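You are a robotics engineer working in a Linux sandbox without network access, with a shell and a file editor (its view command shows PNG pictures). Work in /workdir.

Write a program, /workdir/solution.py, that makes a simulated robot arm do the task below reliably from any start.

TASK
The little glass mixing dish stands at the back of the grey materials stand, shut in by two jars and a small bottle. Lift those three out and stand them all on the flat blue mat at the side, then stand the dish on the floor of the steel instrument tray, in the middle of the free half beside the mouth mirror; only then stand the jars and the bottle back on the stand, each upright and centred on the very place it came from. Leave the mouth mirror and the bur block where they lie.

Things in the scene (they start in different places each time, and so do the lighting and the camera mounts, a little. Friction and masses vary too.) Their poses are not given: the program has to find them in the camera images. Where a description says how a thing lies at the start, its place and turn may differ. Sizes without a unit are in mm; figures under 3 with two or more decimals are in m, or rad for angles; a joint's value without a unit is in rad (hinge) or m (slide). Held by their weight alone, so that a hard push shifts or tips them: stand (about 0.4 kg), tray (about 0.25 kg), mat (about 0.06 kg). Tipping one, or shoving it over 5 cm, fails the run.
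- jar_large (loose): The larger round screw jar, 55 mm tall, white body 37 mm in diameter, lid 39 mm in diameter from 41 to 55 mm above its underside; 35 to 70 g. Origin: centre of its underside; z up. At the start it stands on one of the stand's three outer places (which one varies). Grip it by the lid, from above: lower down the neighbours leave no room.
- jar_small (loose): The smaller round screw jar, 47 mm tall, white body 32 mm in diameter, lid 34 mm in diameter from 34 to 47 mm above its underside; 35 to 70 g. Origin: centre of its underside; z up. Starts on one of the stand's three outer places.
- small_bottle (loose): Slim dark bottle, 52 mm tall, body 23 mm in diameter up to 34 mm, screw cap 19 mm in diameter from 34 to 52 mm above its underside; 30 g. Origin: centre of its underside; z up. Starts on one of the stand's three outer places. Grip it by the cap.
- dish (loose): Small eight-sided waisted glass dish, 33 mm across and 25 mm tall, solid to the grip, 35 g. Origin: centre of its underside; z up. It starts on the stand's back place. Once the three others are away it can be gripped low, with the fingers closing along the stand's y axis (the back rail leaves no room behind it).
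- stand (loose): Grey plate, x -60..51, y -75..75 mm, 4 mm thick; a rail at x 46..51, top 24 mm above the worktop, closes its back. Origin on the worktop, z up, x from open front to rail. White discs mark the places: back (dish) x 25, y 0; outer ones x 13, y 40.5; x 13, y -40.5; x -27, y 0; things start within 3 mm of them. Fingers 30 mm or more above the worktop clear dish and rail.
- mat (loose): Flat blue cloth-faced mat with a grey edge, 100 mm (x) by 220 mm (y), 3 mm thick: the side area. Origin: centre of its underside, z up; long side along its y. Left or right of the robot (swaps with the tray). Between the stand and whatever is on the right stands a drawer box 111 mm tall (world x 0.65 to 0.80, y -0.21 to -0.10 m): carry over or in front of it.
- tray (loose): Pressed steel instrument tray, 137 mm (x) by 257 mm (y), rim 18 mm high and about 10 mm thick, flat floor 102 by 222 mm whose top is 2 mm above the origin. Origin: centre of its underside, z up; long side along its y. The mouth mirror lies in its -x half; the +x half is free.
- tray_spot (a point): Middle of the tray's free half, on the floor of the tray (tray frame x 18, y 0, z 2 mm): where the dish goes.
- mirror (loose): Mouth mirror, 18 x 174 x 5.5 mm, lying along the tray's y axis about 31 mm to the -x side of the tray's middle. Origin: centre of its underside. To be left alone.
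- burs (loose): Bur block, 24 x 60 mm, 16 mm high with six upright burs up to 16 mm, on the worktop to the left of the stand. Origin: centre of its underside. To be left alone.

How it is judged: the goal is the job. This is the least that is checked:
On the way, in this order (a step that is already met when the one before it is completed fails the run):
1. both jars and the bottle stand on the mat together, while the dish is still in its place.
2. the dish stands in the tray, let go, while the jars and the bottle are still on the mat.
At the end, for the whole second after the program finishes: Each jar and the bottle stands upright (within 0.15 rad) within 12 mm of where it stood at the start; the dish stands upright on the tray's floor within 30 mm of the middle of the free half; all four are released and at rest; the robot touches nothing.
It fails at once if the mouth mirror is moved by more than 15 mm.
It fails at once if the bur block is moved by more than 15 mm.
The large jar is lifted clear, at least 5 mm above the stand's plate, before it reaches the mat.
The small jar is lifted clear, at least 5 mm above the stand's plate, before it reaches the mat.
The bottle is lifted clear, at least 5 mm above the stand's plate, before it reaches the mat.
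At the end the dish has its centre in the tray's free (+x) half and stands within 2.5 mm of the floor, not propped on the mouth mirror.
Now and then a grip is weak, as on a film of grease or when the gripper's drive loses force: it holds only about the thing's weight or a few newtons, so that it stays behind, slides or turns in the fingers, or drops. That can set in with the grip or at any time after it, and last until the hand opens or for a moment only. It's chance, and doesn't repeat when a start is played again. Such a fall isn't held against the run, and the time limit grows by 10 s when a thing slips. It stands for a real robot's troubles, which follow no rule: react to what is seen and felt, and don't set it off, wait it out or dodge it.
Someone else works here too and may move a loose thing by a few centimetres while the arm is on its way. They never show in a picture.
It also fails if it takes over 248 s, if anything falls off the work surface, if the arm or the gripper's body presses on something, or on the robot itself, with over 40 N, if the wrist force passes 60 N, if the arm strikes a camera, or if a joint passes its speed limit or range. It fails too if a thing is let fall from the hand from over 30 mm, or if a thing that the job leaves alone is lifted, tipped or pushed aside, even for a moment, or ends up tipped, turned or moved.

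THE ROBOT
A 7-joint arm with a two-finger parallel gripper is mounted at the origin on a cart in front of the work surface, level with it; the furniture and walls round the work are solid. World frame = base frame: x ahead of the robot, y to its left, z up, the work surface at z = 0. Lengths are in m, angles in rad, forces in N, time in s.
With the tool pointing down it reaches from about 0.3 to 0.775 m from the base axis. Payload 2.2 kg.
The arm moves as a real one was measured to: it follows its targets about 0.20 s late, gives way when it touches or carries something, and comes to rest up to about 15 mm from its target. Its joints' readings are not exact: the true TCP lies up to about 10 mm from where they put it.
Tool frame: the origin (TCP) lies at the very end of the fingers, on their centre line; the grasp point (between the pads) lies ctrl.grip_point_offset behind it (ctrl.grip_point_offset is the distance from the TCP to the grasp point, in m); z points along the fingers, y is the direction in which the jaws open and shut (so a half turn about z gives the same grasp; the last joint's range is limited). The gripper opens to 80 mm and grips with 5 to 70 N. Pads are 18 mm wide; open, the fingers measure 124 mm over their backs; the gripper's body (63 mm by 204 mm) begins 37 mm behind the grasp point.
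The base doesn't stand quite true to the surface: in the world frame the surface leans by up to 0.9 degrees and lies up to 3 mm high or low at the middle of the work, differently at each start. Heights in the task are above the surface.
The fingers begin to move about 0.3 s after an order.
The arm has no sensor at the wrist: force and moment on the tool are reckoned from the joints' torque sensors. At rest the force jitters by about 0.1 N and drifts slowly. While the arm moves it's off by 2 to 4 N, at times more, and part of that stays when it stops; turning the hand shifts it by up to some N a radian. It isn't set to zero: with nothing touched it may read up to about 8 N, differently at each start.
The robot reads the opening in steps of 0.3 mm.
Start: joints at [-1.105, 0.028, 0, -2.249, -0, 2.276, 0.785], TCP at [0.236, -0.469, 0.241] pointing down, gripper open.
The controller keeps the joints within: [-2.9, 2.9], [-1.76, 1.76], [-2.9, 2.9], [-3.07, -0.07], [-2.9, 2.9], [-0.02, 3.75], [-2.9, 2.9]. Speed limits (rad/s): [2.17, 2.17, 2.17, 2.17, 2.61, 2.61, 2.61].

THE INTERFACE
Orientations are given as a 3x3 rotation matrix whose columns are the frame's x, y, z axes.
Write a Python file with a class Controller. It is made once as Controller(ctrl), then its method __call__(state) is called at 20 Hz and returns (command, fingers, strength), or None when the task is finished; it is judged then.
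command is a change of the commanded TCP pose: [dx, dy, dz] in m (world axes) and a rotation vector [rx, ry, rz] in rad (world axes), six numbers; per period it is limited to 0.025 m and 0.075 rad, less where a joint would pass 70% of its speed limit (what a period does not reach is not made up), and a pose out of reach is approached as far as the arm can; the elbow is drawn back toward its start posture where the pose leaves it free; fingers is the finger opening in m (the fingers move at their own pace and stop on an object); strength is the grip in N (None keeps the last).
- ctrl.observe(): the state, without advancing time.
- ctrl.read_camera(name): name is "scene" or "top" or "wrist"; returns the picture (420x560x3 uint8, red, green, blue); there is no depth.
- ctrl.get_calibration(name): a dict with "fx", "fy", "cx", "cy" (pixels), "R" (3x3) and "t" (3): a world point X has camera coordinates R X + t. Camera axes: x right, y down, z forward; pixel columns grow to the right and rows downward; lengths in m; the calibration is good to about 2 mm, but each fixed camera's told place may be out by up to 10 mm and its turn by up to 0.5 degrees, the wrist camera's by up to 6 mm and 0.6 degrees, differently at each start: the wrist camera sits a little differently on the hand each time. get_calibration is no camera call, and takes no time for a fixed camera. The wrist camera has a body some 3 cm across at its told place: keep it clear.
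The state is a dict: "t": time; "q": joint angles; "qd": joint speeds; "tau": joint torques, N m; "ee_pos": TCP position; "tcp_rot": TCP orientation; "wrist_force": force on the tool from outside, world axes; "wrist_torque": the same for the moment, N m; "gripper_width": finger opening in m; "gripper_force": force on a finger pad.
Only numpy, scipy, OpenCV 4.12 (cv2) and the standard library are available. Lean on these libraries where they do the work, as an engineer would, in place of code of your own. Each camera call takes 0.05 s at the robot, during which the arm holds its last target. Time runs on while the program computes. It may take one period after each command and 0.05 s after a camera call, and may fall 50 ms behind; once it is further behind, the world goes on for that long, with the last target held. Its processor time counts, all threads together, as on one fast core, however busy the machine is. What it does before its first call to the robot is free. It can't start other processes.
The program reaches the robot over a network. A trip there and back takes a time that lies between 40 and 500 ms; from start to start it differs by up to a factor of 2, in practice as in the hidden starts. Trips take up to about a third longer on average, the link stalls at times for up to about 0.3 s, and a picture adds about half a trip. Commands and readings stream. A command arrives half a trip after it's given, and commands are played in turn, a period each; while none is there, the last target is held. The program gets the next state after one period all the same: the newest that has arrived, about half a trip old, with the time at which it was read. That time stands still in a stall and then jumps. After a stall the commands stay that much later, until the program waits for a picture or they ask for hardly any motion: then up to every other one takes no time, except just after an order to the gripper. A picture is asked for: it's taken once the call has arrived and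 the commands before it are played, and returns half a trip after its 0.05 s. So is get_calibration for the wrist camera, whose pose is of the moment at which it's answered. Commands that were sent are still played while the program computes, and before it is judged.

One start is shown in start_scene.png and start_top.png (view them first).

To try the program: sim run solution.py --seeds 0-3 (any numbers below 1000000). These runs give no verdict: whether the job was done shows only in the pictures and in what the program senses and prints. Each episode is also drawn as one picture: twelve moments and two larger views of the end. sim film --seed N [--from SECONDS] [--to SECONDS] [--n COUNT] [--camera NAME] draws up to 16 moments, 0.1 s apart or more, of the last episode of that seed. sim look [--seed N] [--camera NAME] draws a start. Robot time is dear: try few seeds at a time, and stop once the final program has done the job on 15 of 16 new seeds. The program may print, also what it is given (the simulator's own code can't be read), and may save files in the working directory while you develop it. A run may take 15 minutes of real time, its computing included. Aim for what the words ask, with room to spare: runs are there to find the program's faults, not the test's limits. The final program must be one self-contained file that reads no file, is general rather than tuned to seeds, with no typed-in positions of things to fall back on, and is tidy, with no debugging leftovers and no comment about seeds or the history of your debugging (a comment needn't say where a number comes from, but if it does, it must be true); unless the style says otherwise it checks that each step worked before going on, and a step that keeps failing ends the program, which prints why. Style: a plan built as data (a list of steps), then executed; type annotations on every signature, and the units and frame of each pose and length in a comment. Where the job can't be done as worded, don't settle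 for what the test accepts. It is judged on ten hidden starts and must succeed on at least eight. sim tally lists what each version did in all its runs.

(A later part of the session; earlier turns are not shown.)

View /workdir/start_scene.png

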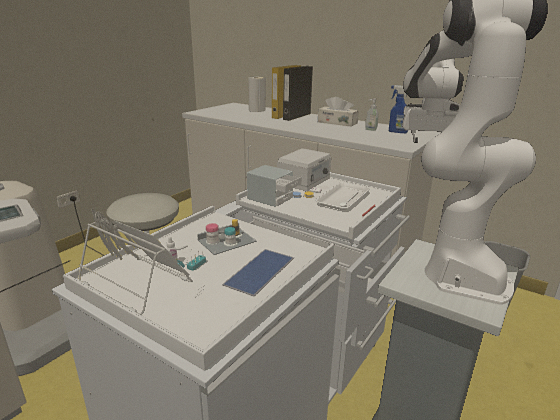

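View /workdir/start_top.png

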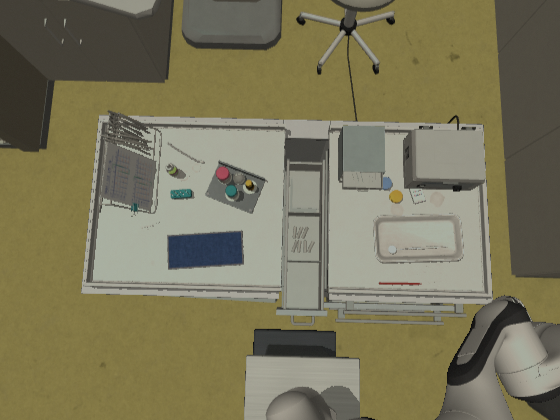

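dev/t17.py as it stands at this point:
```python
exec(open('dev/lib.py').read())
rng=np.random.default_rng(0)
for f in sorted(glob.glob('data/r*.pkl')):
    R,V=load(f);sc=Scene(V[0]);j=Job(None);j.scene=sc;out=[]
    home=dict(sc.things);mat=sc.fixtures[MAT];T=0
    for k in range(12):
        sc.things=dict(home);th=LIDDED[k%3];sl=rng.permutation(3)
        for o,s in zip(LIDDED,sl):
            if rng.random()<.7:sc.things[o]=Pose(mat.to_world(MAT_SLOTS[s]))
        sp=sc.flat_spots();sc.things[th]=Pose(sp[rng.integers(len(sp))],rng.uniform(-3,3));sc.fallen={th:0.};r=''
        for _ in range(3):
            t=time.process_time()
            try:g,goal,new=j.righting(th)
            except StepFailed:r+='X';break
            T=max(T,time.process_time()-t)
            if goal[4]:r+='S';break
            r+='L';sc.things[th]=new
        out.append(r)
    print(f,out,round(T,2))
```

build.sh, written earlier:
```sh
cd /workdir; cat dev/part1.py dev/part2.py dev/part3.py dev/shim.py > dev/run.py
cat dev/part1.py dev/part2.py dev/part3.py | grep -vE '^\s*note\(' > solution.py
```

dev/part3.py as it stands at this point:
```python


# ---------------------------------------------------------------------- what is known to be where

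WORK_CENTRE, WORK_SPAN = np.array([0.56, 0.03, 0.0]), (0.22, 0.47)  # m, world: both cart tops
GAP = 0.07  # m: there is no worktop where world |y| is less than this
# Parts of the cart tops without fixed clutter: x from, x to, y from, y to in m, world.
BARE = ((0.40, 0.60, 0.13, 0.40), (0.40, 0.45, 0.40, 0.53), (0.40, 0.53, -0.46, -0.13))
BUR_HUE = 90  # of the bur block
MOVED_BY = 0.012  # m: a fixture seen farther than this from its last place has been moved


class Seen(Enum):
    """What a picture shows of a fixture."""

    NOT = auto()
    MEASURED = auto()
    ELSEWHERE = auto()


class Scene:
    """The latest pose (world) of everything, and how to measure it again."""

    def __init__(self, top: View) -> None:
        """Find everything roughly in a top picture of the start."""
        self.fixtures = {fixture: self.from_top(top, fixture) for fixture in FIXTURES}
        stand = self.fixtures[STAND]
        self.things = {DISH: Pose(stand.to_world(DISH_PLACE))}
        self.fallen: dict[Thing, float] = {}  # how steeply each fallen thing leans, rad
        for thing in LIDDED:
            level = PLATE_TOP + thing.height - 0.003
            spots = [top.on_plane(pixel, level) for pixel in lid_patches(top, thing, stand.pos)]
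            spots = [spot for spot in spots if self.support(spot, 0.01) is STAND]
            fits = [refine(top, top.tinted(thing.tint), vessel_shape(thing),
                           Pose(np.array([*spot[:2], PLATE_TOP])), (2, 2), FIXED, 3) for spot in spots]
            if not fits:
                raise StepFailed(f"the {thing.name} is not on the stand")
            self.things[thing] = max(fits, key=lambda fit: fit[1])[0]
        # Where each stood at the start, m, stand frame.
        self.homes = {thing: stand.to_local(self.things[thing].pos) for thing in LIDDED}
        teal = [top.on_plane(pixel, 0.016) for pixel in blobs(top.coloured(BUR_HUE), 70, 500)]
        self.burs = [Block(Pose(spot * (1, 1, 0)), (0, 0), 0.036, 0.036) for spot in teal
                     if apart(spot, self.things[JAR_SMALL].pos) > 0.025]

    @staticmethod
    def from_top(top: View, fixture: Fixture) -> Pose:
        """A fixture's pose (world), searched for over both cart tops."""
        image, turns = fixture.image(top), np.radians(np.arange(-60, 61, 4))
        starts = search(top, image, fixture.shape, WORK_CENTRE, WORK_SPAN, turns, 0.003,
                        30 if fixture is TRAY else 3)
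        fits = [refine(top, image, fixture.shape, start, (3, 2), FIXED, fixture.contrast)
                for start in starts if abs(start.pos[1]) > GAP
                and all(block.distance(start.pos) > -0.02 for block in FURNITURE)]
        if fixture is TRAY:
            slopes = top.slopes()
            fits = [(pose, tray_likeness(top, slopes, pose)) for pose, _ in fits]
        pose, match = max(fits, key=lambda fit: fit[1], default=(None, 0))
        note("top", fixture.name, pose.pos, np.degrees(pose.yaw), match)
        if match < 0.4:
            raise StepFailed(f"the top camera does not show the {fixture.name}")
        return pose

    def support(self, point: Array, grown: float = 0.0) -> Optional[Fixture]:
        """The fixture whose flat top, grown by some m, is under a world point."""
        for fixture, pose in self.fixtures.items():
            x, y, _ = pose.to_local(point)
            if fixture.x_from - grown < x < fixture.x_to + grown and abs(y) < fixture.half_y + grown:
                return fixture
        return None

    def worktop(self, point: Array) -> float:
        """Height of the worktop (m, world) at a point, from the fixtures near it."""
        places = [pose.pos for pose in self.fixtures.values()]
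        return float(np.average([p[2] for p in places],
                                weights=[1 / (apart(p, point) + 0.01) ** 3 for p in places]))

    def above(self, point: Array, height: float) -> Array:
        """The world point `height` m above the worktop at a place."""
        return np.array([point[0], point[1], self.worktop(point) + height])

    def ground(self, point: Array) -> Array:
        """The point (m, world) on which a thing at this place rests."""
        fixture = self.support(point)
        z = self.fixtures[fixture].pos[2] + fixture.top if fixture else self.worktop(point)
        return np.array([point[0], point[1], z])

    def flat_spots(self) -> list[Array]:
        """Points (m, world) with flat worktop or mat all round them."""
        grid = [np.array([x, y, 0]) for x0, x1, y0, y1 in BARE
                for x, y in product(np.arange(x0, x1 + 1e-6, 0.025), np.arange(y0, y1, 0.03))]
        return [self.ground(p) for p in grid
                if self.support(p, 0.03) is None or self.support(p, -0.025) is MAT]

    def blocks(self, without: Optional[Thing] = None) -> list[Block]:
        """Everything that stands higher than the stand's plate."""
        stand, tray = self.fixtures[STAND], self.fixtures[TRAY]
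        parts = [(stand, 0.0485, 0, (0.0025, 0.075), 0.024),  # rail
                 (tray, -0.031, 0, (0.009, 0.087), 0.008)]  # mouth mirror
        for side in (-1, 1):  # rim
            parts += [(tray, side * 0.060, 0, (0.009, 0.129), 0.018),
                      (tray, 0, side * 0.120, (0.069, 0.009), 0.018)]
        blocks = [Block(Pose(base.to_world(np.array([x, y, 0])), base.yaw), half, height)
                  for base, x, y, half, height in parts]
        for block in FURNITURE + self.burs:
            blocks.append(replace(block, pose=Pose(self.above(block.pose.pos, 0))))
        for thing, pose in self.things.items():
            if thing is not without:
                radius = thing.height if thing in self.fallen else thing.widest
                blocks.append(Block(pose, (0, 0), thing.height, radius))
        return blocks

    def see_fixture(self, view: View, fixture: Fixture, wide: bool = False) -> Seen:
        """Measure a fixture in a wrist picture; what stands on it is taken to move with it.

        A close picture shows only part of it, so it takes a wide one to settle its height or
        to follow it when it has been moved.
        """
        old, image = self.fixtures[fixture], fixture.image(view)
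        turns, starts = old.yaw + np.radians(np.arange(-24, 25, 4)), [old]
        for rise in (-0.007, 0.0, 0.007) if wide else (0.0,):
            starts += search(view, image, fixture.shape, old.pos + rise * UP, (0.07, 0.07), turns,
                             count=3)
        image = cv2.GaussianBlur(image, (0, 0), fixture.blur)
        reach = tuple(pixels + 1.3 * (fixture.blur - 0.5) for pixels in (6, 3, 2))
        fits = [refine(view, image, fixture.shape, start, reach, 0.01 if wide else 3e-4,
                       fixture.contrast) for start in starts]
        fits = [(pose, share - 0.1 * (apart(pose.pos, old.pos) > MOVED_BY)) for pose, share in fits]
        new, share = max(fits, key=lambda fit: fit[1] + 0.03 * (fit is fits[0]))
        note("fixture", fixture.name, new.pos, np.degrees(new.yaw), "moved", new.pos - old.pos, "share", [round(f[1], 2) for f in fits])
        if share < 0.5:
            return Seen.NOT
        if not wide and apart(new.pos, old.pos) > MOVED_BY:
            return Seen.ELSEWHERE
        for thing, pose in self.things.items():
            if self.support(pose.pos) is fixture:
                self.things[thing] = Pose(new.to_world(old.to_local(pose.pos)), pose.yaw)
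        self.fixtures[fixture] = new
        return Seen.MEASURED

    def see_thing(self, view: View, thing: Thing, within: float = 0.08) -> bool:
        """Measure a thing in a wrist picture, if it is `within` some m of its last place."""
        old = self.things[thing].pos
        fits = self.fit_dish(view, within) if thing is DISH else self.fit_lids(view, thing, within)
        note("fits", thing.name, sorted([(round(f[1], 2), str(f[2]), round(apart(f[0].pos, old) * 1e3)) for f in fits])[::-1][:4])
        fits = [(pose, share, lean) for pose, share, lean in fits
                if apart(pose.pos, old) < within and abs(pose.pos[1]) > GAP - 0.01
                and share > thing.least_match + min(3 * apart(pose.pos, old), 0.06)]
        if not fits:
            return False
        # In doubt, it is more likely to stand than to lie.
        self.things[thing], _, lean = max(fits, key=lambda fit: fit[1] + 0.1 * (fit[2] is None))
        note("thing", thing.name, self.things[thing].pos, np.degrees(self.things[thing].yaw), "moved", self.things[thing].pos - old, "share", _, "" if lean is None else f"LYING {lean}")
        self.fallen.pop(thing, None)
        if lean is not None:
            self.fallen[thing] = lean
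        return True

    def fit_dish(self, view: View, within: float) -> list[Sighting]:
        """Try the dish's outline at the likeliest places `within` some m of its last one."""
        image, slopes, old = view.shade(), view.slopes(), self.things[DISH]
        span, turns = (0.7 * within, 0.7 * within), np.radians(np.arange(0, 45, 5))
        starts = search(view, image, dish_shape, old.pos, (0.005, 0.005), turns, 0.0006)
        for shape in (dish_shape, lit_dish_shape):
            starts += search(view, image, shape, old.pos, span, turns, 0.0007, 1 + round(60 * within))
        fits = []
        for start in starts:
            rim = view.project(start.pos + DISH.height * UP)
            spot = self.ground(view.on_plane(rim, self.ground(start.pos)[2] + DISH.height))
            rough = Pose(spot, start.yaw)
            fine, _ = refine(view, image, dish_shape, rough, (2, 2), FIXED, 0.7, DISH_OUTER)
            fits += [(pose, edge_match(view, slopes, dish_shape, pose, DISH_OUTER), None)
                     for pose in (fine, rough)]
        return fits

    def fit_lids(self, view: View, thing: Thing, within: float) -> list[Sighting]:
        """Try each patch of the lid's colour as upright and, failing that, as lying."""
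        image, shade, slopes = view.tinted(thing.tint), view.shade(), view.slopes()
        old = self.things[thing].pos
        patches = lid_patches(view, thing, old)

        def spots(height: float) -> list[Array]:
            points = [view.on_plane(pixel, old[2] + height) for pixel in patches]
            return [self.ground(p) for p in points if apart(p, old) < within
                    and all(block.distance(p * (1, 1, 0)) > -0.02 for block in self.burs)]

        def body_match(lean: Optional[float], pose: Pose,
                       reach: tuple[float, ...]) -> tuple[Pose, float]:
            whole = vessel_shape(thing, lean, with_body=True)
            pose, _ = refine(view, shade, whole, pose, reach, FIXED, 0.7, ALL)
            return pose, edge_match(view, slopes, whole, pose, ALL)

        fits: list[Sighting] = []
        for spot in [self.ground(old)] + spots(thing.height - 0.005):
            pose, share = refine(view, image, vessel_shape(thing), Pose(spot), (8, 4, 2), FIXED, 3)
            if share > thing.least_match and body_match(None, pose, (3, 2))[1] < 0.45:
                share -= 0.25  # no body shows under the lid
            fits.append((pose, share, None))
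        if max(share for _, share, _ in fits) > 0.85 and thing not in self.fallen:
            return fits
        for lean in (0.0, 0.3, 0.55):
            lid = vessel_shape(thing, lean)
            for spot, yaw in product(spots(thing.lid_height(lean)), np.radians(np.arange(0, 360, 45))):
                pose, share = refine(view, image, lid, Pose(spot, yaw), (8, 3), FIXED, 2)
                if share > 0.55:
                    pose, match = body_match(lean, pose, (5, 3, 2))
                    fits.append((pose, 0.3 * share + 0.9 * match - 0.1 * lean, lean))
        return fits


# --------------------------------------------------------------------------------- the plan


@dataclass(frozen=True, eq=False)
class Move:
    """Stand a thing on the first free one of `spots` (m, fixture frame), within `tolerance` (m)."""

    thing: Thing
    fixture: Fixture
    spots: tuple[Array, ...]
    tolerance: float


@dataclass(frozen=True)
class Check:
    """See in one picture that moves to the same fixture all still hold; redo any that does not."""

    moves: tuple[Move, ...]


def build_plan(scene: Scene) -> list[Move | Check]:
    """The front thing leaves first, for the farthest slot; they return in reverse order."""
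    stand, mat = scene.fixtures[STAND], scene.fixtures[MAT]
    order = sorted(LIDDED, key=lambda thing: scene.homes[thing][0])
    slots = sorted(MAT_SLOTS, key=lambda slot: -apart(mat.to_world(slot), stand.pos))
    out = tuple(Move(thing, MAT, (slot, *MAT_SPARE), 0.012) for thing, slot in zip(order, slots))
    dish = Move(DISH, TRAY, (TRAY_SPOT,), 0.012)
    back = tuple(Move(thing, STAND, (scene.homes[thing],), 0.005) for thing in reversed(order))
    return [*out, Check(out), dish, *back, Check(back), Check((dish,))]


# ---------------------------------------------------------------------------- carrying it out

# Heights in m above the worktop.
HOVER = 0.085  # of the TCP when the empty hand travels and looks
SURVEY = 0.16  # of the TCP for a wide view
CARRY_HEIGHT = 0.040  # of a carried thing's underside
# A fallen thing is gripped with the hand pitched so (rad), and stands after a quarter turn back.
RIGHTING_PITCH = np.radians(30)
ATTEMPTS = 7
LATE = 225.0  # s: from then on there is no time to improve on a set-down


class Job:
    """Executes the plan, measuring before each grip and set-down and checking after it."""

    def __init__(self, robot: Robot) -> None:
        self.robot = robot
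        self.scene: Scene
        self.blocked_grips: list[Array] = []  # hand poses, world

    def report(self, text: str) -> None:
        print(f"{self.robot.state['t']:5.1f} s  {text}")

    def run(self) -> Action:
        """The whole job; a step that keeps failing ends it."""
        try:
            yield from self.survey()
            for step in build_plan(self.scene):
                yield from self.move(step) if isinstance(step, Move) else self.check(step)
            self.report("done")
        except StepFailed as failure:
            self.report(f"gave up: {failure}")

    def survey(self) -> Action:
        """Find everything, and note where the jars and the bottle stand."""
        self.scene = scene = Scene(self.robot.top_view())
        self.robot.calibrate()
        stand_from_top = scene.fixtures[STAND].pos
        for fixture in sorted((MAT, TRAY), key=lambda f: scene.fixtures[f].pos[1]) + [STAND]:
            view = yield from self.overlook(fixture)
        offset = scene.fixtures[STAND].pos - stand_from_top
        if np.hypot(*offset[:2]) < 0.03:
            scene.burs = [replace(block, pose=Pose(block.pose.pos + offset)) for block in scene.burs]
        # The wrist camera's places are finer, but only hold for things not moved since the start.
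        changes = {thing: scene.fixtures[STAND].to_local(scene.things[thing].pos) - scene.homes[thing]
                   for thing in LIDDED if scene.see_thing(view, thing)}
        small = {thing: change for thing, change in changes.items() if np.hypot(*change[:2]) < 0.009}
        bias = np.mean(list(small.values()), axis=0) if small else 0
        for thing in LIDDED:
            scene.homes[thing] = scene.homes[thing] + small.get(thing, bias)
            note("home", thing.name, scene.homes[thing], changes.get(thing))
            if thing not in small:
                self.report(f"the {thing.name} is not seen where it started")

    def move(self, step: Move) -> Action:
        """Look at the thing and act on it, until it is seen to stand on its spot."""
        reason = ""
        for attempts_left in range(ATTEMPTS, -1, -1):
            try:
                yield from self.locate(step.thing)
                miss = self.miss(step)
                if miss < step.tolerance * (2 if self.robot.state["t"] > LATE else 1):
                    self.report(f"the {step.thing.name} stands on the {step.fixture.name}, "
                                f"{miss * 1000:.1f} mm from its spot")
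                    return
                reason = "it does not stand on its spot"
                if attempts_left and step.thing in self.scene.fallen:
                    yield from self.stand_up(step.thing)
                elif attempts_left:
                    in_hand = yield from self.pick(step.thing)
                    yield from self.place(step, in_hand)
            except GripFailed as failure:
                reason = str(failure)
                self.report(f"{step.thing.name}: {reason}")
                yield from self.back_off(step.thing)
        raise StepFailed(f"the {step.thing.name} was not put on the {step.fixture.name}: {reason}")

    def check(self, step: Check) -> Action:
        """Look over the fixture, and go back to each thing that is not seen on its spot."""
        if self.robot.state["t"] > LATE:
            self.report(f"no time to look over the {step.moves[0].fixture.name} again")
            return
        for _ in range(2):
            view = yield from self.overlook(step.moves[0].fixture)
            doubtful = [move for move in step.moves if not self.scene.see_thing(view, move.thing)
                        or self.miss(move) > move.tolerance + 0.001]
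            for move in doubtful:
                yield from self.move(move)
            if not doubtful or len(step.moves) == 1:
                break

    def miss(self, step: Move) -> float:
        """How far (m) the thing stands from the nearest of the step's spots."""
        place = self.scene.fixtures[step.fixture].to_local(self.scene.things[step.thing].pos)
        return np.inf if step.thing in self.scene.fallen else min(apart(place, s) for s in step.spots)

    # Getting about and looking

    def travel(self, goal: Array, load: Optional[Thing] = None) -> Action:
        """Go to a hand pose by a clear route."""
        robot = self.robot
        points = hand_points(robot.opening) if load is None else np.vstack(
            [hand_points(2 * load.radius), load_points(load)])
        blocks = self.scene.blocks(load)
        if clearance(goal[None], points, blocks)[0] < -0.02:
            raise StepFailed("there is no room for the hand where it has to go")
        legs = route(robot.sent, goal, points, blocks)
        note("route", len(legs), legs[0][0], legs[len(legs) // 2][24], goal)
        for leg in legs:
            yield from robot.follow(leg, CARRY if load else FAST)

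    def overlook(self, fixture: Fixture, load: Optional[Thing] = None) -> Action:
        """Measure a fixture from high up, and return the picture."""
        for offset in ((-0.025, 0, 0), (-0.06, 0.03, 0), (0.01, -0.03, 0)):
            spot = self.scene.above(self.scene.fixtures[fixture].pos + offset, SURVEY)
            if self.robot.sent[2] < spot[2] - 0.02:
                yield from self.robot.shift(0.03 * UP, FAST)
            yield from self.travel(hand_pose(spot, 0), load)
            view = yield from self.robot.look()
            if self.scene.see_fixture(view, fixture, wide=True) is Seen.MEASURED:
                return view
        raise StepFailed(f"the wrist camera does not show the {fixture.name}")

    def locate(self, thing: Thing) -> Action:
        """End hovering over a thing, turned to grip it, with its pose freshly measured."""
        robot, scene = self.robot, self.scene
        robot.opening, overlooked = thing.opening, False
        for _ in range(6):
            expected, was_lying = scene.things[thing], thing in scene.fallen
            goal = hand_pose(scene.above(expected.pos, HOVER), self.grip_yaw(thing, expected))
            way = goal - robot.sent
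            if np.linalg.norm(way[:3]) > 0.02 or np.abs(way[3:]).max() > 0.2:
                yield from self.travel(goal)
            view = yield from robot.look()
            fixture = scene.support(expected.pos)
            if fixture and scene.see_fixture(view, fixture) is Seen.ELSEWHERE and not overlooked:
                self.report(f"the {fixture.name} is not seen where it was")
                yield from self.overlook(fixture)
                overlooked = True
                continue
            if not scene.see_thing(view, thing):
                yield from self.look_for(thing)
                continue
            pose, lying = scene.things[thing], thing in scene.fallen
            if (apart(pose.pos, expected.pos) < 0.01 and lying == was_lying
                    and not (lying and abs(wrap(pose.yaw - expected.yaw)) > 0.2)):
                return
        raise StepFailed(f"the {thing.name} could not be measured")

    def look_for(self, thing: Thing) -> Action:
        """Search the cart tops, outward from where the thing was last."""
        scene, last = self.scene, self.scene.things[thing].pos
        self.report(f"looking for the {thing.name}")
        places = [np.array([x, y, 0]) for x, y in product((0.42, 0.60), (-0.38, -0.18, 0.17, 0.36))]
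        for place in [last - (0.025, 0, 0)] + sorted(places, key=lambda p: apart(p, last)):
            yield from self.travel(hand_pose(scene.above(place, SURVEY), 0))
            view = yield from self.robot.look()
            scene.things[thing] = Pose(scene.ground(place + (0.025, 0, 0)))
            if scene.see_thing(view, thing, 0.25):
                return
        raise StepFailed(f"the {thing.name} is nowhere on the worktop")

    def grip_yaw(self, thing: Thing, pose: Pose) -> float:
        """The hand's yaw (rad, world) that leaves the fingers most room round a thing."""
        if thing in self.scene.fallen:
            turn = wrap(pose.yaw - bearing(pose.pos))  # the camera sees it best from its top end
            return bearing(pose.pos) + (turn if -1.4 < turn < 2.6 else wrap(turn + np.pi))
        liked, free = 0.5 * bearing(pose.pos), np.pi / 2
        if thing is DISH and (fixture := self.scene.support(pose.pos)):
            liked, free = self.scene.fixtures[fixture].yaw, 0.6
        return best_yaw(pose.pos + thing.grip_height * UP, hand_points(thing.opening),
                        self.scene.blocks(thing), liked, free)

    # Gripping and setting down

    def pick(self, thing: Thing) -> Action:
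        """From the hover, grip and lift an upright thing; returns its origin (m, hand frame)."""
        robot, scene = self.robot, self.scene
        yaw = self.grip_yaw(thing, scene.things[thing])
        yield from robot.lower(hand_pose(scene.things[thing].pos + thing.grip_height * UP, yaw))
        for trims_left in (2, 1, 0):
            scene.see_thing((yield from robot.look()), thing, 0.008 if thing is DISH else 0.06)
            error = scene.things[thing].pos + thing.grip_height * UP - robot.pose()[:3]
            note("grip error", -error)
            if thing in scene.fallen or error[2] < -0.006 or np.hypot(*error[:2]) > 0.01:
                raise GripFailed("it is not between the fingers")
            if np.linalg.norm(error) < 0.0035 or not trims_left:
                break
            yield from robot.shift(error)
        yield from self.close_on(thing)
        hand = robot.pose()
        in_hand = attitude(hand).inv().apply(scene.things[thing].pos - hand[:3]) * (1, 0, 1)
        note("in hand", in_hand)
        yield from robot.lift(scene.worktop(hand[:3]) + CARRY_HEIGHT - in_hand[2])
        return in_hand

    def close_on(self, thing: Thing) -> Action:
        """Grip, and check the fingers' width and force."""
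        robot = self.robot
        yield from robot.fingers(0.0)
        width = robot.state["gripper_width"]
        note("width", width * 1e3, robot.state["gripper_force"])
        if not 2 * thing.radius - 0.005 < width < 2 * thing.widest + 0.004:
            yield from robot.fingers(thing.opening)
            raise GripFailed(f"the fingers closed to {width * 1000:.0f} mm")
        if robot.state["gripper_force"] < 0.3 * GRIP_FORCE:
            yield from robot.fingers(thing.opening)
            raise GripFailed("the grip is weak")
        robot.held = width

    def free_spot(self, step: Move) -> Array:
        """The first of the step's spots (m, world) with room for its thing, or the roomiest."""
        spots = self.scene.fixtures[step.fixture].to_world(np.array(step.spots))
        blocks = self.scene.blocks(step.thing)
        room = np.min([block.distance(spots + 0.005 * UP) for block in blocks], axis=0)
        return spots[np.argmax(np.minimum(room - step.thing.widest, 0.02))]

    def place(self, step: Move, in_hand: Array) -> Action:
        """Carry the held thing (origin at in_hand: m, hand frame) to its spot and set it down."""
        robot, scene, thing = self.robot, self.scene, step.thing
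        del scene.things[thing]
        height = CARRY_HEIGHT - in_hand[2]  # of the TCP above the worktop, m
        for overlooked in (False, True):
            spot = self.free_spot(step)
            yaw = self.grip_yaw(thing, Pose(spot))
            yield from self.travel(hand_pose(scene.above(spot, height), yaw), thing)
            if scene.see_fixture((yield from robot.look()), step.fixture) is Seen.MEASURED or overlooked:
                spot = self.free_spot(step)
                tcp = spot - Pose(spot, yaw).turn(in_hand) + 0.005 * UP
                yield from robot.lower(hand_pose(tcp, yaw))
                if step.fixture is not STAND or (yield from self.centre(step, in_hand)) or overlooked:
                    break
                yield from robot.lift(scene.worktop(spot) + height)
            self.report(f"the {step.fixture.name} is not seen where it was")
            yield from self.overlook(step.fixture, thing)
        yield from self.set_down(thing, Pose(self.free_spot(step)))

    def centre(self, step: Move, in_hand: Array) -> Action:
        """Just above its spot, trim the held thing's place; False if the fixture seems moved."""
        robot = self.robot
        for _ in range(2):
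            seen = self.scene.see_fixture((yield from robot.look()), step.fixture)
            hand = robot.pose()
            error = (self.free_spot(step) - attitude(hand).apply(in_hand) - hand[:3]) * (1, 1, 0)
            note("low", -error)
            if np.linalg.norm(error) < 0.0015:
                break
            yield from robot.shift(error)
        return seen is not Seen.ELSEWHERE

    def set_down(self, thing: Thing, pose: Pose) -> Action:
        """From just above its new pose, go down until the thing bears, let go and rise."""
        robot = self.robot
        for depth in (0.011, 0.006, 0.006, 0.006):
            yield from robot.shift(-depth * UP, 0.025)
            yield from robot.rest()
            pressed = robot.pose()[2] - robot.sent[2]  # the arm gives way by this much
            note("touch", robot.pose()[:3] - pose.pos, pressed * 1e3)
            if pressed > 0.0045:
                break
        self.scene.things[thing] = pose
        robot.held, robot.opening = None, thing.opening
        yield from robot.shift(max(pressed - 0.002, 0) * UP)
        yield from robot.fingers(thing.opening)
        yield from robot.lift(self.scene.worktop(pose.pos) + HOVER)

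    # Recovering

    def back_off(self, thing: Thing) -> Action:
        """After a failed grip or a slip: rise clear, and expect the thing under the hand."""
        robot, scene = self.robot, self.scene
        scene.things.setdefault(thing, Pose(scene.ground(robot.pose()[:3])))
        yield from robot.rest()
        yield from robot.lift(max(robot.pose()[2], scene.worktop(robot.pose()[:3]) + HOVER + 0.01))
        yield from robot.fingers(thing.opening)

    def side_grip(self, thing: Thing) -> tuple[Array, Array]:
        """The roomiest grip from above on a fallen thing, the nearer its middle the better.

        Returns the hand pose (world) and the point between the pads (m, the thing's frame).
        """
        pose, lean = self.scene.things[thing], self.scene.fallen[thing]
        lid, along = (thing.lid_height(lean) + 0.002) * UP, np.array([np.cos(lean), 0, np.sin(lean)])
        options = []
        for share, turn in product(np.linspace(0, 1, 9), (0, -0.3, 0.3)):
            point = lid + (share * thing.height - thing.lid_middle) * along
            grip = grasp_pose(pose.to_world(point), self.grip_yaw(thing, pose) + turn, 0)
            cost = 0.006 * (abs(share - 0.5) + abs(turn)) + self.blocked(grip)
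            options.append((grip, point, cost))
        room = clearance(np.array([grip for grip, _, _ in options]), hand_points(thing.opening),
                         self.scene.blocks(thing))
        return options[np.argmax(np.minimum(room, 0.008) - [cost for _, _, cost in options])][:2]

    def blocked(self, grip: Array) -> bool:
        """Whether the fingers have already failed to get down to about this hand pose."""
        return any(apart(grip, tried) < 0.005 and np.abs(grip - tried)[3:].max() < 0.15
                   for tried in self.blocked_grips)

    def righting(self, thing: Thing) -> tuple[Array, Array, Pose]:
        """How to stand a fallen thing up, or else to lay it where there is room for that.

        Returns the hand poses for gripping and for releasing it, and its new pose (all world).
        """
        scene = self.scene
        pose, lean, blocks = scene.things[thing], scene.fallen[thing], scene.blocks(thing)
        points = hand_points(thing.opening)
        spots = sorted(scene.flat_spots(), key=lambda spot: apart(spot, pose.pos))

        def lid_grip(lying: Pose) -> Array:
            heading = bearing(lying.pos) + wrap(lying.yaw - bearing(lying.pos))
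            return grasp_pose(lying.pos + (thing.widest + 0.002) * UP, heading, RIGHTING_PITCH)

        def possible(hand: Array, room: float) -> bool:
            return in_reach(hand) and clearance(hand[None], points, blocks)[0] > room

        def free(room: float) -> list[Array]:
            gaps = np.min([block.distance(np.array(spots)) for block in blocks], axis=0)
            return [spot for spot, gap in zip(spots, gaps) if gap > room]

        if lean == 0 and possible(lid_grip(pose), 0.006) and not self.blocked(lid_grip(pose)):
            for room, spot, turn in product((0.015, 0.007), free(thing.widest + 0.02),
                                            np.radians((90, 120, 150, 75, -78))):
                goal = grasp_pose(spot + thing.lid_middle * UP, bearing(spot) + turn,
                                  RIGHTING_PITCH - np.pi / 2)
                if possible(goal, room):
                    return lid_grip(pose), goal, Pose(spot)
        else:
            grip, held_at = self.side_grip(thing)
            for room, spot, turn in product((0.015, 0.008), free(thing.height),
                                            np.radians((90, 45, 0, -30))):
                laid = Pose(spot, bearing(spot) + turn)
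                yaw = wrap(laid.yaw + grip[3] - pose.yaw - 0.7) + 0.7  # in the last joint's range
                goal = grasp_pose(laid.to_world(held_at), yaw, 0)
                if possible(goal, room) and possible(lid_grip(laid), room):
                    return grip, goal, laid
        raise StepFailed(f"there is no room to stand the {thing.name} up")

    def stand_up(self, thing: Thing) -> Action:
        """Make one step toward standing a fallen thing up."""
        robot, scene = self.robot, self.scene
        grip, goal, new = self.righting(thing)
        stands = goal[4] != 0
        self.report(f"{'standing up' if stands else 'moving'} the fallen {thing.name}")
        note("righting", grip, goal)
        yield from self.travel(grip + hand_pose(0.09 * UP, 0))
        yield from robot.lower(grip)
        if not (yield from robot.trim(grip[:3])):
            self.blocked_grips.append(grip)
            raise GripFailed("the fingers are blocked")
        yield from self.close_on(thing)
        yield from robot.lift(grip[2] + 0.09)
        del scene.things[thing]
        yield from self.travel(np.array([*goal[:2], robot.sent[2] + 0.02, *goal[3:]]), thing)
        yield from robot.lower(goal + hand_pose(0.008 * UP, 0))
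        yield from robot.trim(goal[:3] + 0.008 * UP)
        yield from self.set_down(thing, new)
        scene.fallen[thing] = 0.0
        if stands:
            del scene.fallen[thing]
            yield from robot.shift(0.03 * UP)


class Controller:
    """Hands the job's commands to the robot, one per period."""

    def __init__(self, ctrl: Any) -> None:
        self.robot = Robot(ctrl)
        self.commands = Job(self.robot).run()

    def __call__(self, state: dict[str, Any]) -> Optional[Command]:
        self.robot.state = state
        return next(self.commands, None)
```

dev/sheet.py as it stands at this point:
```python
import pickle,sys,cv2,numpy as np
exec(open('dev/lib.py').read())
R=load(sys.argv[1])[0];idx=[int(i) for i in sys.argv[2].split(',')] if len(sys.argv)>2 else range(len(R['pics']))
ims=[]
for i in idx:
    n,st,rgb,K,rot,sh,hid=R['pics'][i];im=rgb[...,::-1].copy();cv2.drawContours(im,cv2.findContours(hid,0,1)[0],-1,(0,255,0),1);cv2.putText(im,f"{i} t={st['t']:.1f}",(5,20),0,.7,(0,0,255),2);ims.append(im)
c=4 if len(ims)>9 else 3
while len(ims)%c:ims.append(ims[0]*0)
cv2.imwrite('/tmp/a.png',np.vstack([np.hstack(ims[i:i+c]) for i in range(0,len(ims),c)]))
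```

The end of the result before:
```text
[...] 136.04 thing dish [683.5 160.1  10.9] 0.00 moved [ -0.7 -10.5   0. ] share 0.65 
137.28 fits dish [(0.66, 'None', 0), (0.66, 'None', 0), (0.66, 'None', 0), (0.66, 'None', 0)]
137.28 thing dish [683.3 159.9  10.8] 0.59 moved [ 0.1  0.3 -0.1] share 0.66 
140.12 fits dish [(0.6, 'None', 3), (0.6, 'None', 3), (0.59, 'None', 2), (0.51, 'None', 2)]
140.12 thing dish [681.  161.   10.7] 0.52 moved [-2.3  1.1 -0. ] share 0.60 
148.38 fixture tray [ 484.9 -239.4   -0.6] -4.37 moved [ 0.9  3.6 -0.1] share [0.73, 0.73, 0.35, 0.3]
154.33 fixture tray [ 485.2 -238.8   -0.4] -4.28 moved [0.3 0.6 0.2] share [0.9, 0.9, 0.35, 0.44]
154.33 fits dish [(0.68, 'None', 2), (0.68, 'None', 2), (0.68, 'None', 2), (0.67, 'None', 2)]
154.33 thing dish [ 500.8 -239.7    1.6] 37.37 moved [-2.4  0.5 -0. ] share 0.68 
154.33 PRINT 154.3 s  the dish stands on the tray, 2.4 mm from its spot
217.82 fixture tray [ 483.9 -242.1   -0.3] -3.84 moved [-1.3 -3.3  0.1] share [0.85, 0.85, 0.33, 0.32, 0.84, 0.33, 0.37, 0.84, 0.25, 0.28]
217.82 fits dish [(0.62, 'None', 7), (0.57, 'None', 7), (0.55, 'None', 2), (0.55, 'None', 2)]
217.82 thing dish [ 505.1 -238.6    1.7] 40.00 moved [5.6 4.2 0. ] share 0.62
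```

```bash
cd /workdir && sed -i 's/product(np.linspace(0, 1, 9), (0, -0.3, 0.3))/product(np.linspace(0.1, 0.9, 9), (0, -0.3, 0.3))/' dev/part3.py && python3 dev/t17.py | grep X; grep route data/r2188131_676.txt | awk '$1>140 && $1<160' | cut -c1-170; grep "width\|righting" data/r2188131_676.txt | sed -n 3,8p
```

```text
data/r2162870_980.pkl ['LS', 'LS', 'LS', 'X', 'LS', 'LS', 'LS', 'LS', 'LS', 'LS', 'LS', 'LS'] 0.11
data/r2166080_650.pkl ['LS', 'LS', 'LS', 'LS', 'LS', 'S', 'S', 'LS', 'LS', 'X', 'LS', 'LS'] 0.07
142.11 route 1 [ 673.7  158.8   61.2 -154.3    0.     0. ] [ 497.9  -42.7   54.5 1358.6    0.     0. ] [ 502.  -244.2   47.9 2871.6    0.     0. ]
154.33 route 1 [ 496.4 -237.    90.4 2871.6    0.     0. ] [ 466.3    7.7   91.  1566.9    0.     0. ] [436.3 252.3  91.5 262.2   0.    0. ]
47.06 righting [ 656.1  220.7   21.6 -591.9    0.     0. ] [512.4 205.   16.8  80.5   0.    0. ]
51.83 width 1.05 0.46
58.67 righting [ 659.7  197.    21.7 -316.3    0.     0. ] [ 591.1  212.9   16.9 1680.9    0.     0. ]
63.92 width 32.81 24.08
77.63 righting [ 582.7  243.6   18.2 1971.9  523.6    0. ] [  572.    257.     42.8  1980.9 -1047.2     0. ]
83.31 width 33.50 25.00
```

```bash
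cd /workdir && sh dev/build.sh && python3 -m py_compile solution.py && awk 'length>105{print NR": "length}' solution.py; grep -n "note(\|seed" solution.py; md5sum solution.py; sim run solution.py --seeds 400-403 | grep -v "printed\|drawn"; sim tally | tail -1
```

```text
d855d43e2267442003ce91c6a251f09a  solution.py
seed 400: ran (153.68 s, 6.8 s of it while the program computed)
  peaks (forces smoothed over 0.04 s; joint_speed as a share of its limit): {'wrist_N': 6.06, 'joint_speed': 0.44}
     27.4 s  the small jar stands on the mat, 3.2 mm from its spot
     45.3 s  the bottle stands on the mat, 4.8 mm from its spot
     64.4 s  the large jar stands on the mat, 1.7 mm from its spot
     84.4 s  the dish stands on the tray, 6.5 mm from its spot
    104.7 s  the large jar stands on the stand, 0.6 mm from its spot
    124.5 s  the bottle stands on the stand, 3.6 mm from its spot
    146.5 s  the small jar stands on the stand, 1.2 mm from its spot
    151.8 s  done
seed 401: ran (147.52 s, 6.46 s of it while the program computed)
  peaks (forces smoothed over 0.04 s; joint_speed as a share of its limit): {'wrist_N': 4.83, 'joint_speed': 0.44}; upsets: ['mat was moved 19 mm at 3.6 s']
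     26.9 s  the bottle stands on the mat, 5.8 mm from its spot
     44.8 s  the large jar stands on the mat, 4.1 mm from its spot
     61.8 s  the small jar stands on the mat, 2.1 mm from its spot
     81.8 s  the dish stands on the tray, 4.5 mm from its spot
    102.1 s  the small jar stands on the stand, 0.5 mm from its spot
    121.3 s  the large jar stands on the stand, 0.3 mm from its spot
    141.5 s  the bottle stands on the stand, 3.0 mm from its spot
    145.6 s  done
seed 402: ran (143.26 s, 7.08 s of it while the program computed)
  peaks (forces smoothed over 0.04 s; joint_speed as a share of its limit): {'wrist_N': 4.88, 'joint_speed': 0.5}; upsets: ['mat was moved 20 mm at 7.2 s']
     27.5 s  the bottle stands on the mat, 2.2 mm from its spot
     44.2 s  the small jar stands on the mat, 1.9 mm from its spot
     59.6 s  the large jar stands on the mat, 0.9 mm from its spot
     80.4 s  the dish stands on the tray, 1.4 mm from its spot
     99.8 s  the large jar stands on the stand, 1.6 mm from its spot
    116.6 s  the small jar stands on the stand, 2.3 mm from its spot
    134.2 s  the bottle stands on the stand, 2.4 mm from its spot
    141.3 s  done
seed 403: ran (161.13 s, 7.12 s of it while the program computed)
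  peaks (forces smoothed over 0.04 s; joint_speed as a share of its limit): {'wrist_N': 4.86, 'joint_speed': 0.45}; upsets: ['mat was moved 28 mm at 4.0 s']
     31.3 s  the small jar stands on the mat, 3.0 mm from its spot
     50.1 s  the bottle stands on the mat, 4.3 mm from its spot
     69.7 s  the large jar stands on the mat, 1.2 mm from its spot
     90.8 s  the dish stands on the tray, 5.1 mm from its spot
    112.6 s  the large jar stands on the stand, 0.6 mm from its spot
    133.0 s  the bottle stands on the stand, 2.4 mm from its spot
    154.6 s  the small jar stands on the stand, 2.5 mm from its spot
    159.1 s  done
4 run
version 19, solution.py as it stands: 4 runs, on seeds 400-403; peak wrist force 6 N, highest fall 0 mm, largest shift of a thing to be left alone 4 mm
```

```bash
cd /workdir && sim run solution.py --seeds 404-407 | grep -v "printed\|drawn"; sim tally | tail -1
```

```text
seed 404: ran (155.94 s, 7.86 s of it while the program computed)
  peaks (forces smoothed over 0.04 s; joint_speed as a share of its limit): {'wrist_N': 4.98, 'joint_speed': 0.41}; upsets: ['mat was moved 27 mm at 3.4 s']
     28.1 s  the bottle stands on the mat, 5.6 mm from its spot
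     32.5 s  looking for the large jar
     51.4 s  the large jar stands on the mat, 4.6 mm from its spot
     69.7 s  the small jar stands on the mat, 3.6 mm from its spot
     89.5 s  the dish stands on the tray, 4.2 mm from its spot
    109.5 s  the small jar stands on the stand, 2.0 mm from its spot
    129.9 s  the large jar stands on the stand, 0.7 mm from its spot
    150.1 s  the bottle stands on the stand, 0.5 mm from its spot
    154.0 s  done
seed 405: ran (157.2 s, 7.17 s of it while the program computed)
  peaks (forces smoothed over 0.04 s; joint_speed as a share of its limit): {'wrist_N': 4.92, 'joint_speed': 0.4}
     29.8 s  the large jar stands on the mat, 3.0 mm from its spot
     47.8 s  the bottle stands on the mat, 4.6 mm from its spot
     65.4 s  the small jar stands on the mat, 2.2 mm from its spot
     86.6 s  the dish stands on the tray, 5.3 mm from its spot
    108.3 s  the small jar stands on the stand, 2.0 mm from its spot
    128.4 s  the bottle stands on the stand, 4.0 mm from its spot
    149.3 s  the large jar stands on the stand, 1.8 mm from its spot
    155.2 s  done
seed 406: ran (144.87 s, 6.91 s of it while the program computed)
  peaks (forces smoothed over 0.04 s; joint_speed as a share of its limit): {'wrist_N': 4.92, 'joint_speed': 0.45}
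     26.6 s  the large jar stands on the mat, 4.4 mm from its spot
     43.2 s  the bottle stands on the mat, 3.5 mm from its spot
     62.0 s  the small jar stands on the mat, 1.0 mm from its spot
     81.7 s  the dish stands on the tray, 3.1 mm from its spot
    101.0 s  the small jar stands on the stand, 1.0 mm from its spot
    118.9 s  the bottle stands on the stand, 3.5 mm from its spot
    138.9 s  the large jar stands on the stand, 2.0 mm from its spot
    142.9 s  done
seed 407: ran (134.7 s, 6.68 s of it while the program computed)
  peaks (forces smoothed over 0.04 s; joint_speed as a share of its limit): {'wrist_N': 5.9, 'joint_speed': 0.5}
     25.0 s  the large jar stands on the mat, 3.6 mm from its spot
     41.2 s  the bottle stands on the mat, 3.0 mm from its spot
     56.2 s  the small jar stands on the mat, 2.9 mm from its spot
     75.0 s  the dish stands on the tray, 1.3 mm from its spot
     93.3 s  the small jar stands on the stand, 2.0 mm from its spot
    108.5 s  the bottle stands on the stand, 2.8 mm from its spot
    125.3 s  the large jar stands on the stand, 1.8 mm from its spot
    132.8 s  done
4 run
version 19, solution.py as it stands: 8 runs, on seeds 400-407; peak wrist force 6 N, highest fall 0 mm, largest shift of a thing to be left alone 5 mm
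```

```bash
cd /workdir && sim film --seed 404 --from 30.5 --to 38 --n 8 --camera wrist; sim run solution.py --seeds 408-411 | grep -v "printed\|drawn"; sim tally | tail -1
```

```text
picture: /workdir/pics/part_5_404.png
seed 408: ran (138.18 s, 7.41 s of it while the program computed)
  peaks (forces smoothed over 0.04 s; joint_speed as a share of its limit): {'wrist_N': 5.1, 'joint_speed': 0.43}; upsets: ['mat was moved 26 mm at 6.6 s']
     25.8 s  the small jar stands on the mat, 3.7 mm from its spot
     40.8 s  the bottle stands on the mat, 3.0 mm from its spot
     55.1 s  the large jar stands on the mat, 1.6 mm from its spot
     74.6 s  the dish stands on the tray, 2.3 mm from its spot
     94.9 s  the large jar stands on the stand, 2.5 mm from its spot
    111.2 s  the bottle stands on the stand, 2.2 mm from its spot
    128.4 s  the small jar stands on the stand, 2.6 mm from its spot
    136.3 s  done
seed 409: ran (145.31 s, 6.95 s of it while the program computed)
  peaks (forces smoothed over 0.04 s; joint_speed as a share of its limit): {'wrist_N': 5.25, 'joint_speed': 0.46}
     29.8 s  the bottle stands on the mat, 4.4 mm from its spot
     45.9 s  the small jar stands on the mat, 5.2 mm from its spot
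     62.2 s  the large jar stands on the mat, 5.0 mm from its spot
     82.9 s  the dish stands on the tray, 3.4 mm from its spot
    103.0 s  the large jar stands on the stand, 1.9 mm from its spot
    120.5 s  the small jar stands on the stand, 0.6 mm from its spot
    137.9 s  the bottle stands on the stand, 1.9 mm from its spot
    143.4 s  done
seed 410: ran (165.27 s, 7.64 s of it while the program computed)
  peaks (forces smoothed over 0.04 s; joint_speed as a share of its limit): {'wrist_N': 5.04, 'joint_speed': 0.41}
     33.4 s  the large jar stands on the mat, 3.8 mm from its spot
     53.2 s  the bottle stands on the mat, 3.6 mm from its spot
     73.0 s  the small jar stands on the mat, 2.7 mm from its spot
     93.5 s  the dish stands on the tray, 2.5 mm from its spot
    112.7 s  the small jar stands on the stand, 0.7 mm from its spot
    134.8 s  the bottle stands on the stand, 3.1 mm from its spot
    157.4 s  the large jar stands on the stand, 2.9 mm from its spot
    163.3 s  done
seed 411: ran (140.36 s, 6.38 s of it while the program computed)
  peaks (forces smoothed over 0.04 s; joint_speed as a share of its limit): {'wrist_N': 4.85, 'joint_speed': 0.53}; upsets: ['mat was moved 29 mm at 7.5 s']
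     27.4 s  the small jar stands on the mat, 3.7 mm from its spot
     42.8 s  the bottle stands on the mat, 1.7 mm from its spot
     57.9 s  the large jar stands on the mat, 2.3 mm from its spot
     78.5 s  the dish stands on the tray, 2.3 mm from its spot
     97.4 s  the large jar stands on the stand, 1.2 mm from its spot
    115.0 s  the bottle stands on the stand, 3.4 mm from its spot
    133.1 s  the small jar stands on the stand, 0.8 mm from its spot
    138.4 s  done
4 run
version 19, solution.py as it stands: 12 runs, on seeds 400-411; peak wrist force 6 N, highest fall 0 mm, largest shift of a thing to be left alone 5 mm
```

View /workdir/pics/part_5_404.png

```bash
cd /workdir && sim run solution.py --seeds 412-415 | grep -v "printed\|drawn"; sim tally | tail -1
```

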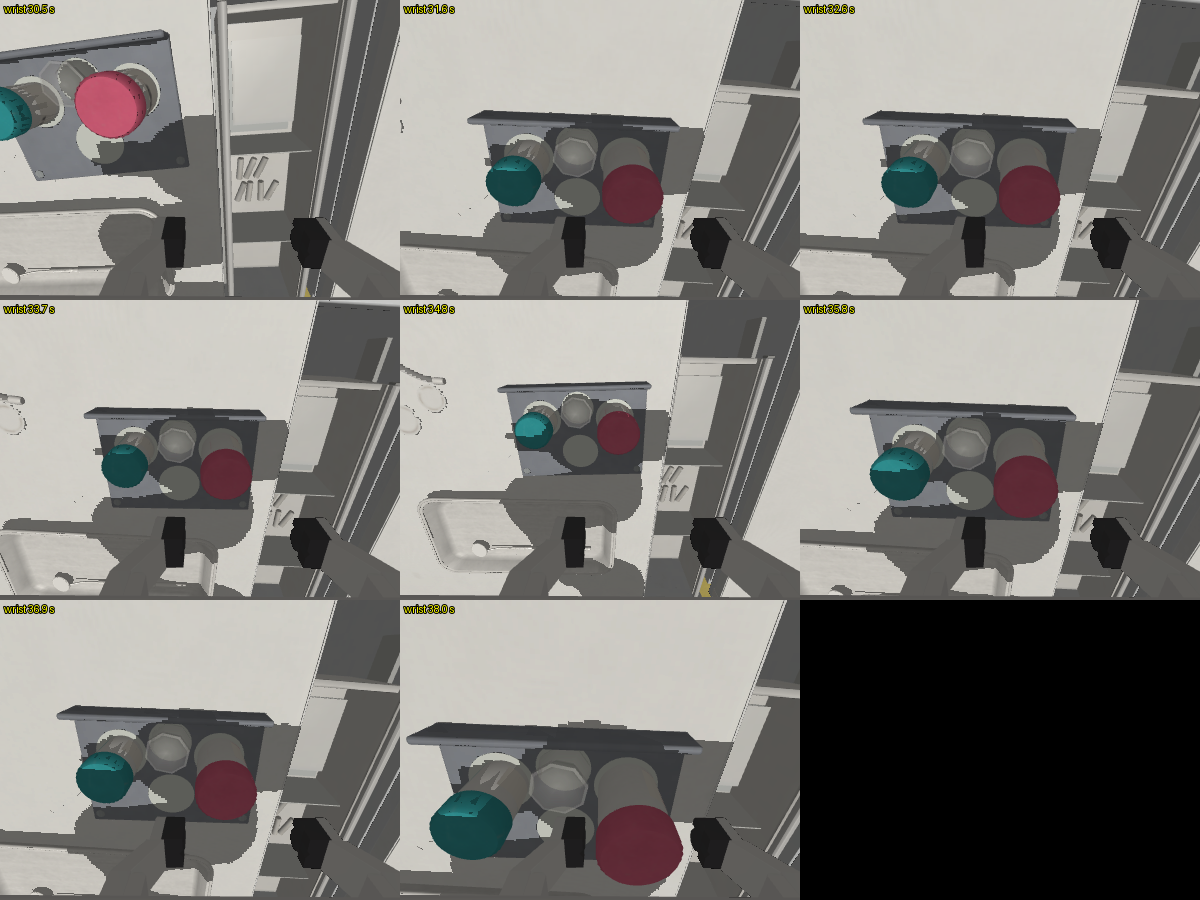

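```text
seed 412: ran (137.08 s, 7.16 s of it while the program computed)
  peaks (forces smoothed over 0.04 s; joint_speed as a share of its limit): {'wrist_N': 4.52, 'joint_speed': 0.55}
     27.5 s  the bottle stands on the mat, 2.9 mm from its spot
     42.5 s  the small jar stands on the mat, 4.7 mm from its spot
     57.3 s  the large jar stands on the mat, 3.2 mm from its spot
     76.5 s  the dish stands on the tray, 2.1 mm from its spot
     96.4 s  the large jar stands on the stand, 1.8 mm from its spot
    113.4 s  the small jar stands on the stand, 0.6 mm from its spot
    129.9 s  the bottle stands on the stand, 3.8 mm from its spot
    135.2 s  done
seed 413: ran (136.02 s, 6.38 s of it while the program computed)
  peaks (forces smoothed over 0.04 s; joint_speed as a share of its limit): {'wrist_N': 5.48, 'joint_speed': 0.45}; upsets: ['mat was moved 29 mm at 7.0 s']
     27.3 s  the large jar stands on the mat, 3.4 mm from its spot
     41.6 s  the bottle stands on the mat, 2.7 mm from its spot
     56.0 s  the small jar stands on the mat, 1.8 mm from its spot
     75.7 s  the dish stands on the tray, 2.6 mm from its spot
     93.3 s  the small jar stands on the stand, 2.1 mm from its spot
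    109.5 s  the bottle stands on the stand, 2.0 mm from its spot
    126.6 s  the large jar stands on the stand, 1.5 mm from its spot
    134.1 s  done
seed 414: ran (157.21 s, 6.95 s of it while the program computed)
  peaks (forces smoothed over 0.04 s; joint_speed as a share of its limit): {'wrist_N': 4.81, 'joint_speed': 0.41}
     29.7 s  the bottle stands on the mat, 6.1 mm from its spot
     47.5 s  the large jar stands on the mat, 2.5 mm from its spot
     67.0 s  the small jar stands on the mat, 0.5 mm from its spot
     88.9 s  the dish stands on the tray, 3.6 mm from its spot
    108.2 s  the small jar stands on the stand, 1.8 mm from its spot
    129.8 s  the large jar stands on the stand, 0.7 mm from its spot
    150.7 s  the bottle stands on the stand, 2.6 mm from its spot
    155.2 s  done
seed 415: ran (142.36 s, 7.15 s of it while the program computed)
  peaks (forces smoothed over 0.04 s; joint_speed as a share of its limit): {'wrist_N': 5.72, 'joint_speed': 0.49}
     26.1 s  the large jar stands on the mat, 3.8 mm from its spot
     43.3 s  the bottle stands on the mat, 3.3 mm from its spot
     60.6 s  the small jar stands on the mat, 4.8 mm from its spot
     80.9 s  the dish stands on the tray, 2.6 mm from its spot
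     99.5 s  the small jar stands on the stand, 1.6 mm from its spot
    117.3 s  the bottle stands on the stand, 3.6 mm from its spot
    135.0 s  the large jar stands on the stand, 1.3 mm from its spot
    140.4 s  done
4 run
version 19, solution.py as it stands: 16 runs, on seeds 400-415; peak wrist force 6 N, highest fall 0 mm, largest shift of a thing to be left alone 5 mm
```

```bash
cd /workdir && python3 - <<'E'
import cv2,glob,numpy as np
T=[]
for s in range(400,416):
    im=cv2.imread(glob.glob(f'pics/film_*_{s}.png')[0]);b=im[675:]
    w=cv2.resize(b[:350,50:590],(270,175),interpolation=cv2.INTER_AREA);t=cv2.resize(b[140:257,185+600:305+600],(180,175),interpolation=cv2.INTER_CUBIC)
    x=np.hstack([w,t]);cv2.putText(x,str(s),(4,168),0,.6,(0,0,255),2);T.append(x)
cv2.imwrite('/tmp/a.png',np.vstack([np.hstack(T[i:i+4]) for i in range(0,16,4)]))
E
md5sum solution.py; sim tally; grep -nE "open\(|pickle|import os|TODO|seed" solution.py; head -24 solution.py
```

View /tmp/a.png

```text
d855d43e2267442003ce91c6a251f09a  solution.py
versions 1-7: 13 runs
version 8, dev/drop.py: 2 runs, on seeds 14-15; peak wrist force 4 N, highest fall 7 mm, largest shift of a thing to be left alone 648 mm
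version 9, dev/drop.py: 2 runs, on seeds 15-16; peak wrist force 18 N, highest fall 8 mm, largest shift of a thing to be left alone 706 mm
version 10, dev/drop.py: 2 runs, on seeds 16-17; peak wrist force 19 N, highest fall 8 mm, largest shift of a thing to be left alone 542 mm
version 11, solution.py: 4 runs, on seeds 100-103; peak wrist force 19 N, highest fall 6 mm, largest shift of a thing to be left alone 240 mm
version 12, dev/survey.py: 1 runs, on seeds 102; peak wrist force 2 N, highest fall 0 mm, largest shift of a thing to be left alone 0 mm
version 13, dev/survey.py: 6 runs, on seeds 23,102,207,218,223,234; peak wrist force 3 N, highest fall 0 mm, largest shift of a thing to be left alone 0 mm
version 14, dev/run.py: 2 runs, on seeds 207,231; peak wrist force 6 N, highest fall 0 mm, largest shift of a thing to be left alone 3 mm
version 15, solution.py: 4 runs, on seeds 300-303; peak wrist force 6 N, highest fall 0 mm, largest shift of a thing to be left alone 4 mm
version 16, dev/run.py: 2 runs, on seeds 208,303; peak wrist force 6 N, highest fall 0 mm, largest shift of a thing to be left alone 4 mm
version 17, dev/drop.py: 1 runs, on seeds 27; peak wrist force 12 N, highest fall 17 mm, largest shift of a thing to be left alone 276 mm
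version 18, dev/drop.py: 1 runs, on seeds 27; peak wrist force 4 N, highest fall 17 mm, largest shift of a thing to be left alone 7 mm
version 19, solution.py as it stands: 16 runs, on seeds 400-415; peak wrist force 6 N, highest fall 0 mm, largest shift of a thing to be left alone 5 mm
"""Free the glass dish from the materials stand, put it in the tray, and restore the stand.

Lengths are in m, angles in rad, forces in N and times in s. "World" is the base frame as the
joint readings give it. The top camera finds things roughly; the wrist camera, calibrated
against the finger pads, measures them just before each grip and each set-down.
"""
from __future__ import annotations

from dataclasses import dataclass, replace
from enum import Enum, auto
from itertools import product
from typing import Any, Callable, Generator, Optional

import cv2
import numpy as np
from scipy.ndimage import map_coordinates
from scipy.optimize import least_squares
from scipy.spatial.transform import Rotation

cv2.setNumThreads(1)

Array = np.ndarray
Command = tuple[Array, float, float]  # TCP change (m, rad; world), opening (m), grip (N)
Action = Generator[Command, None, Any]  # yields one command per control period
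```

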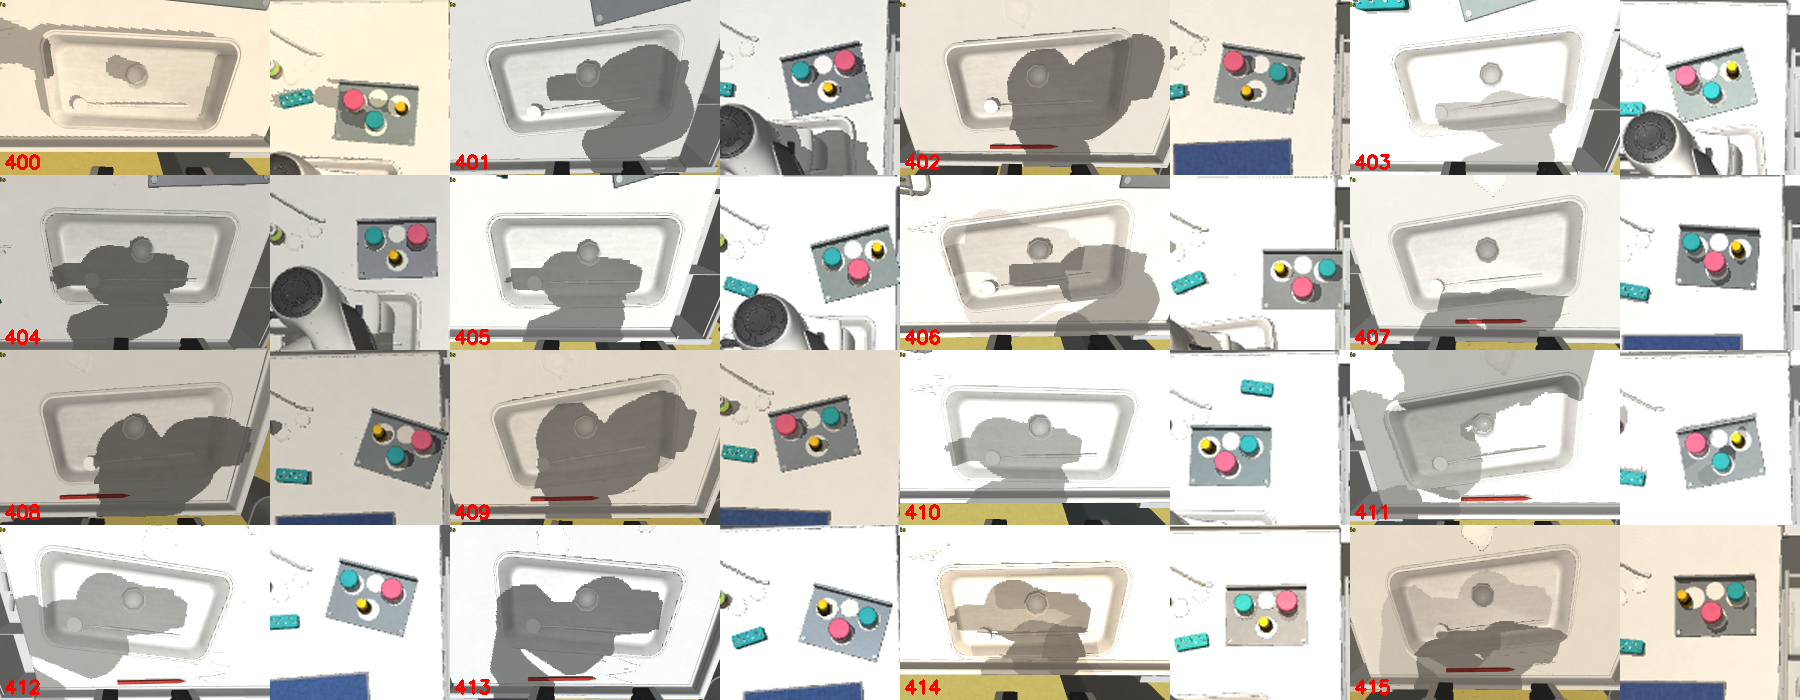

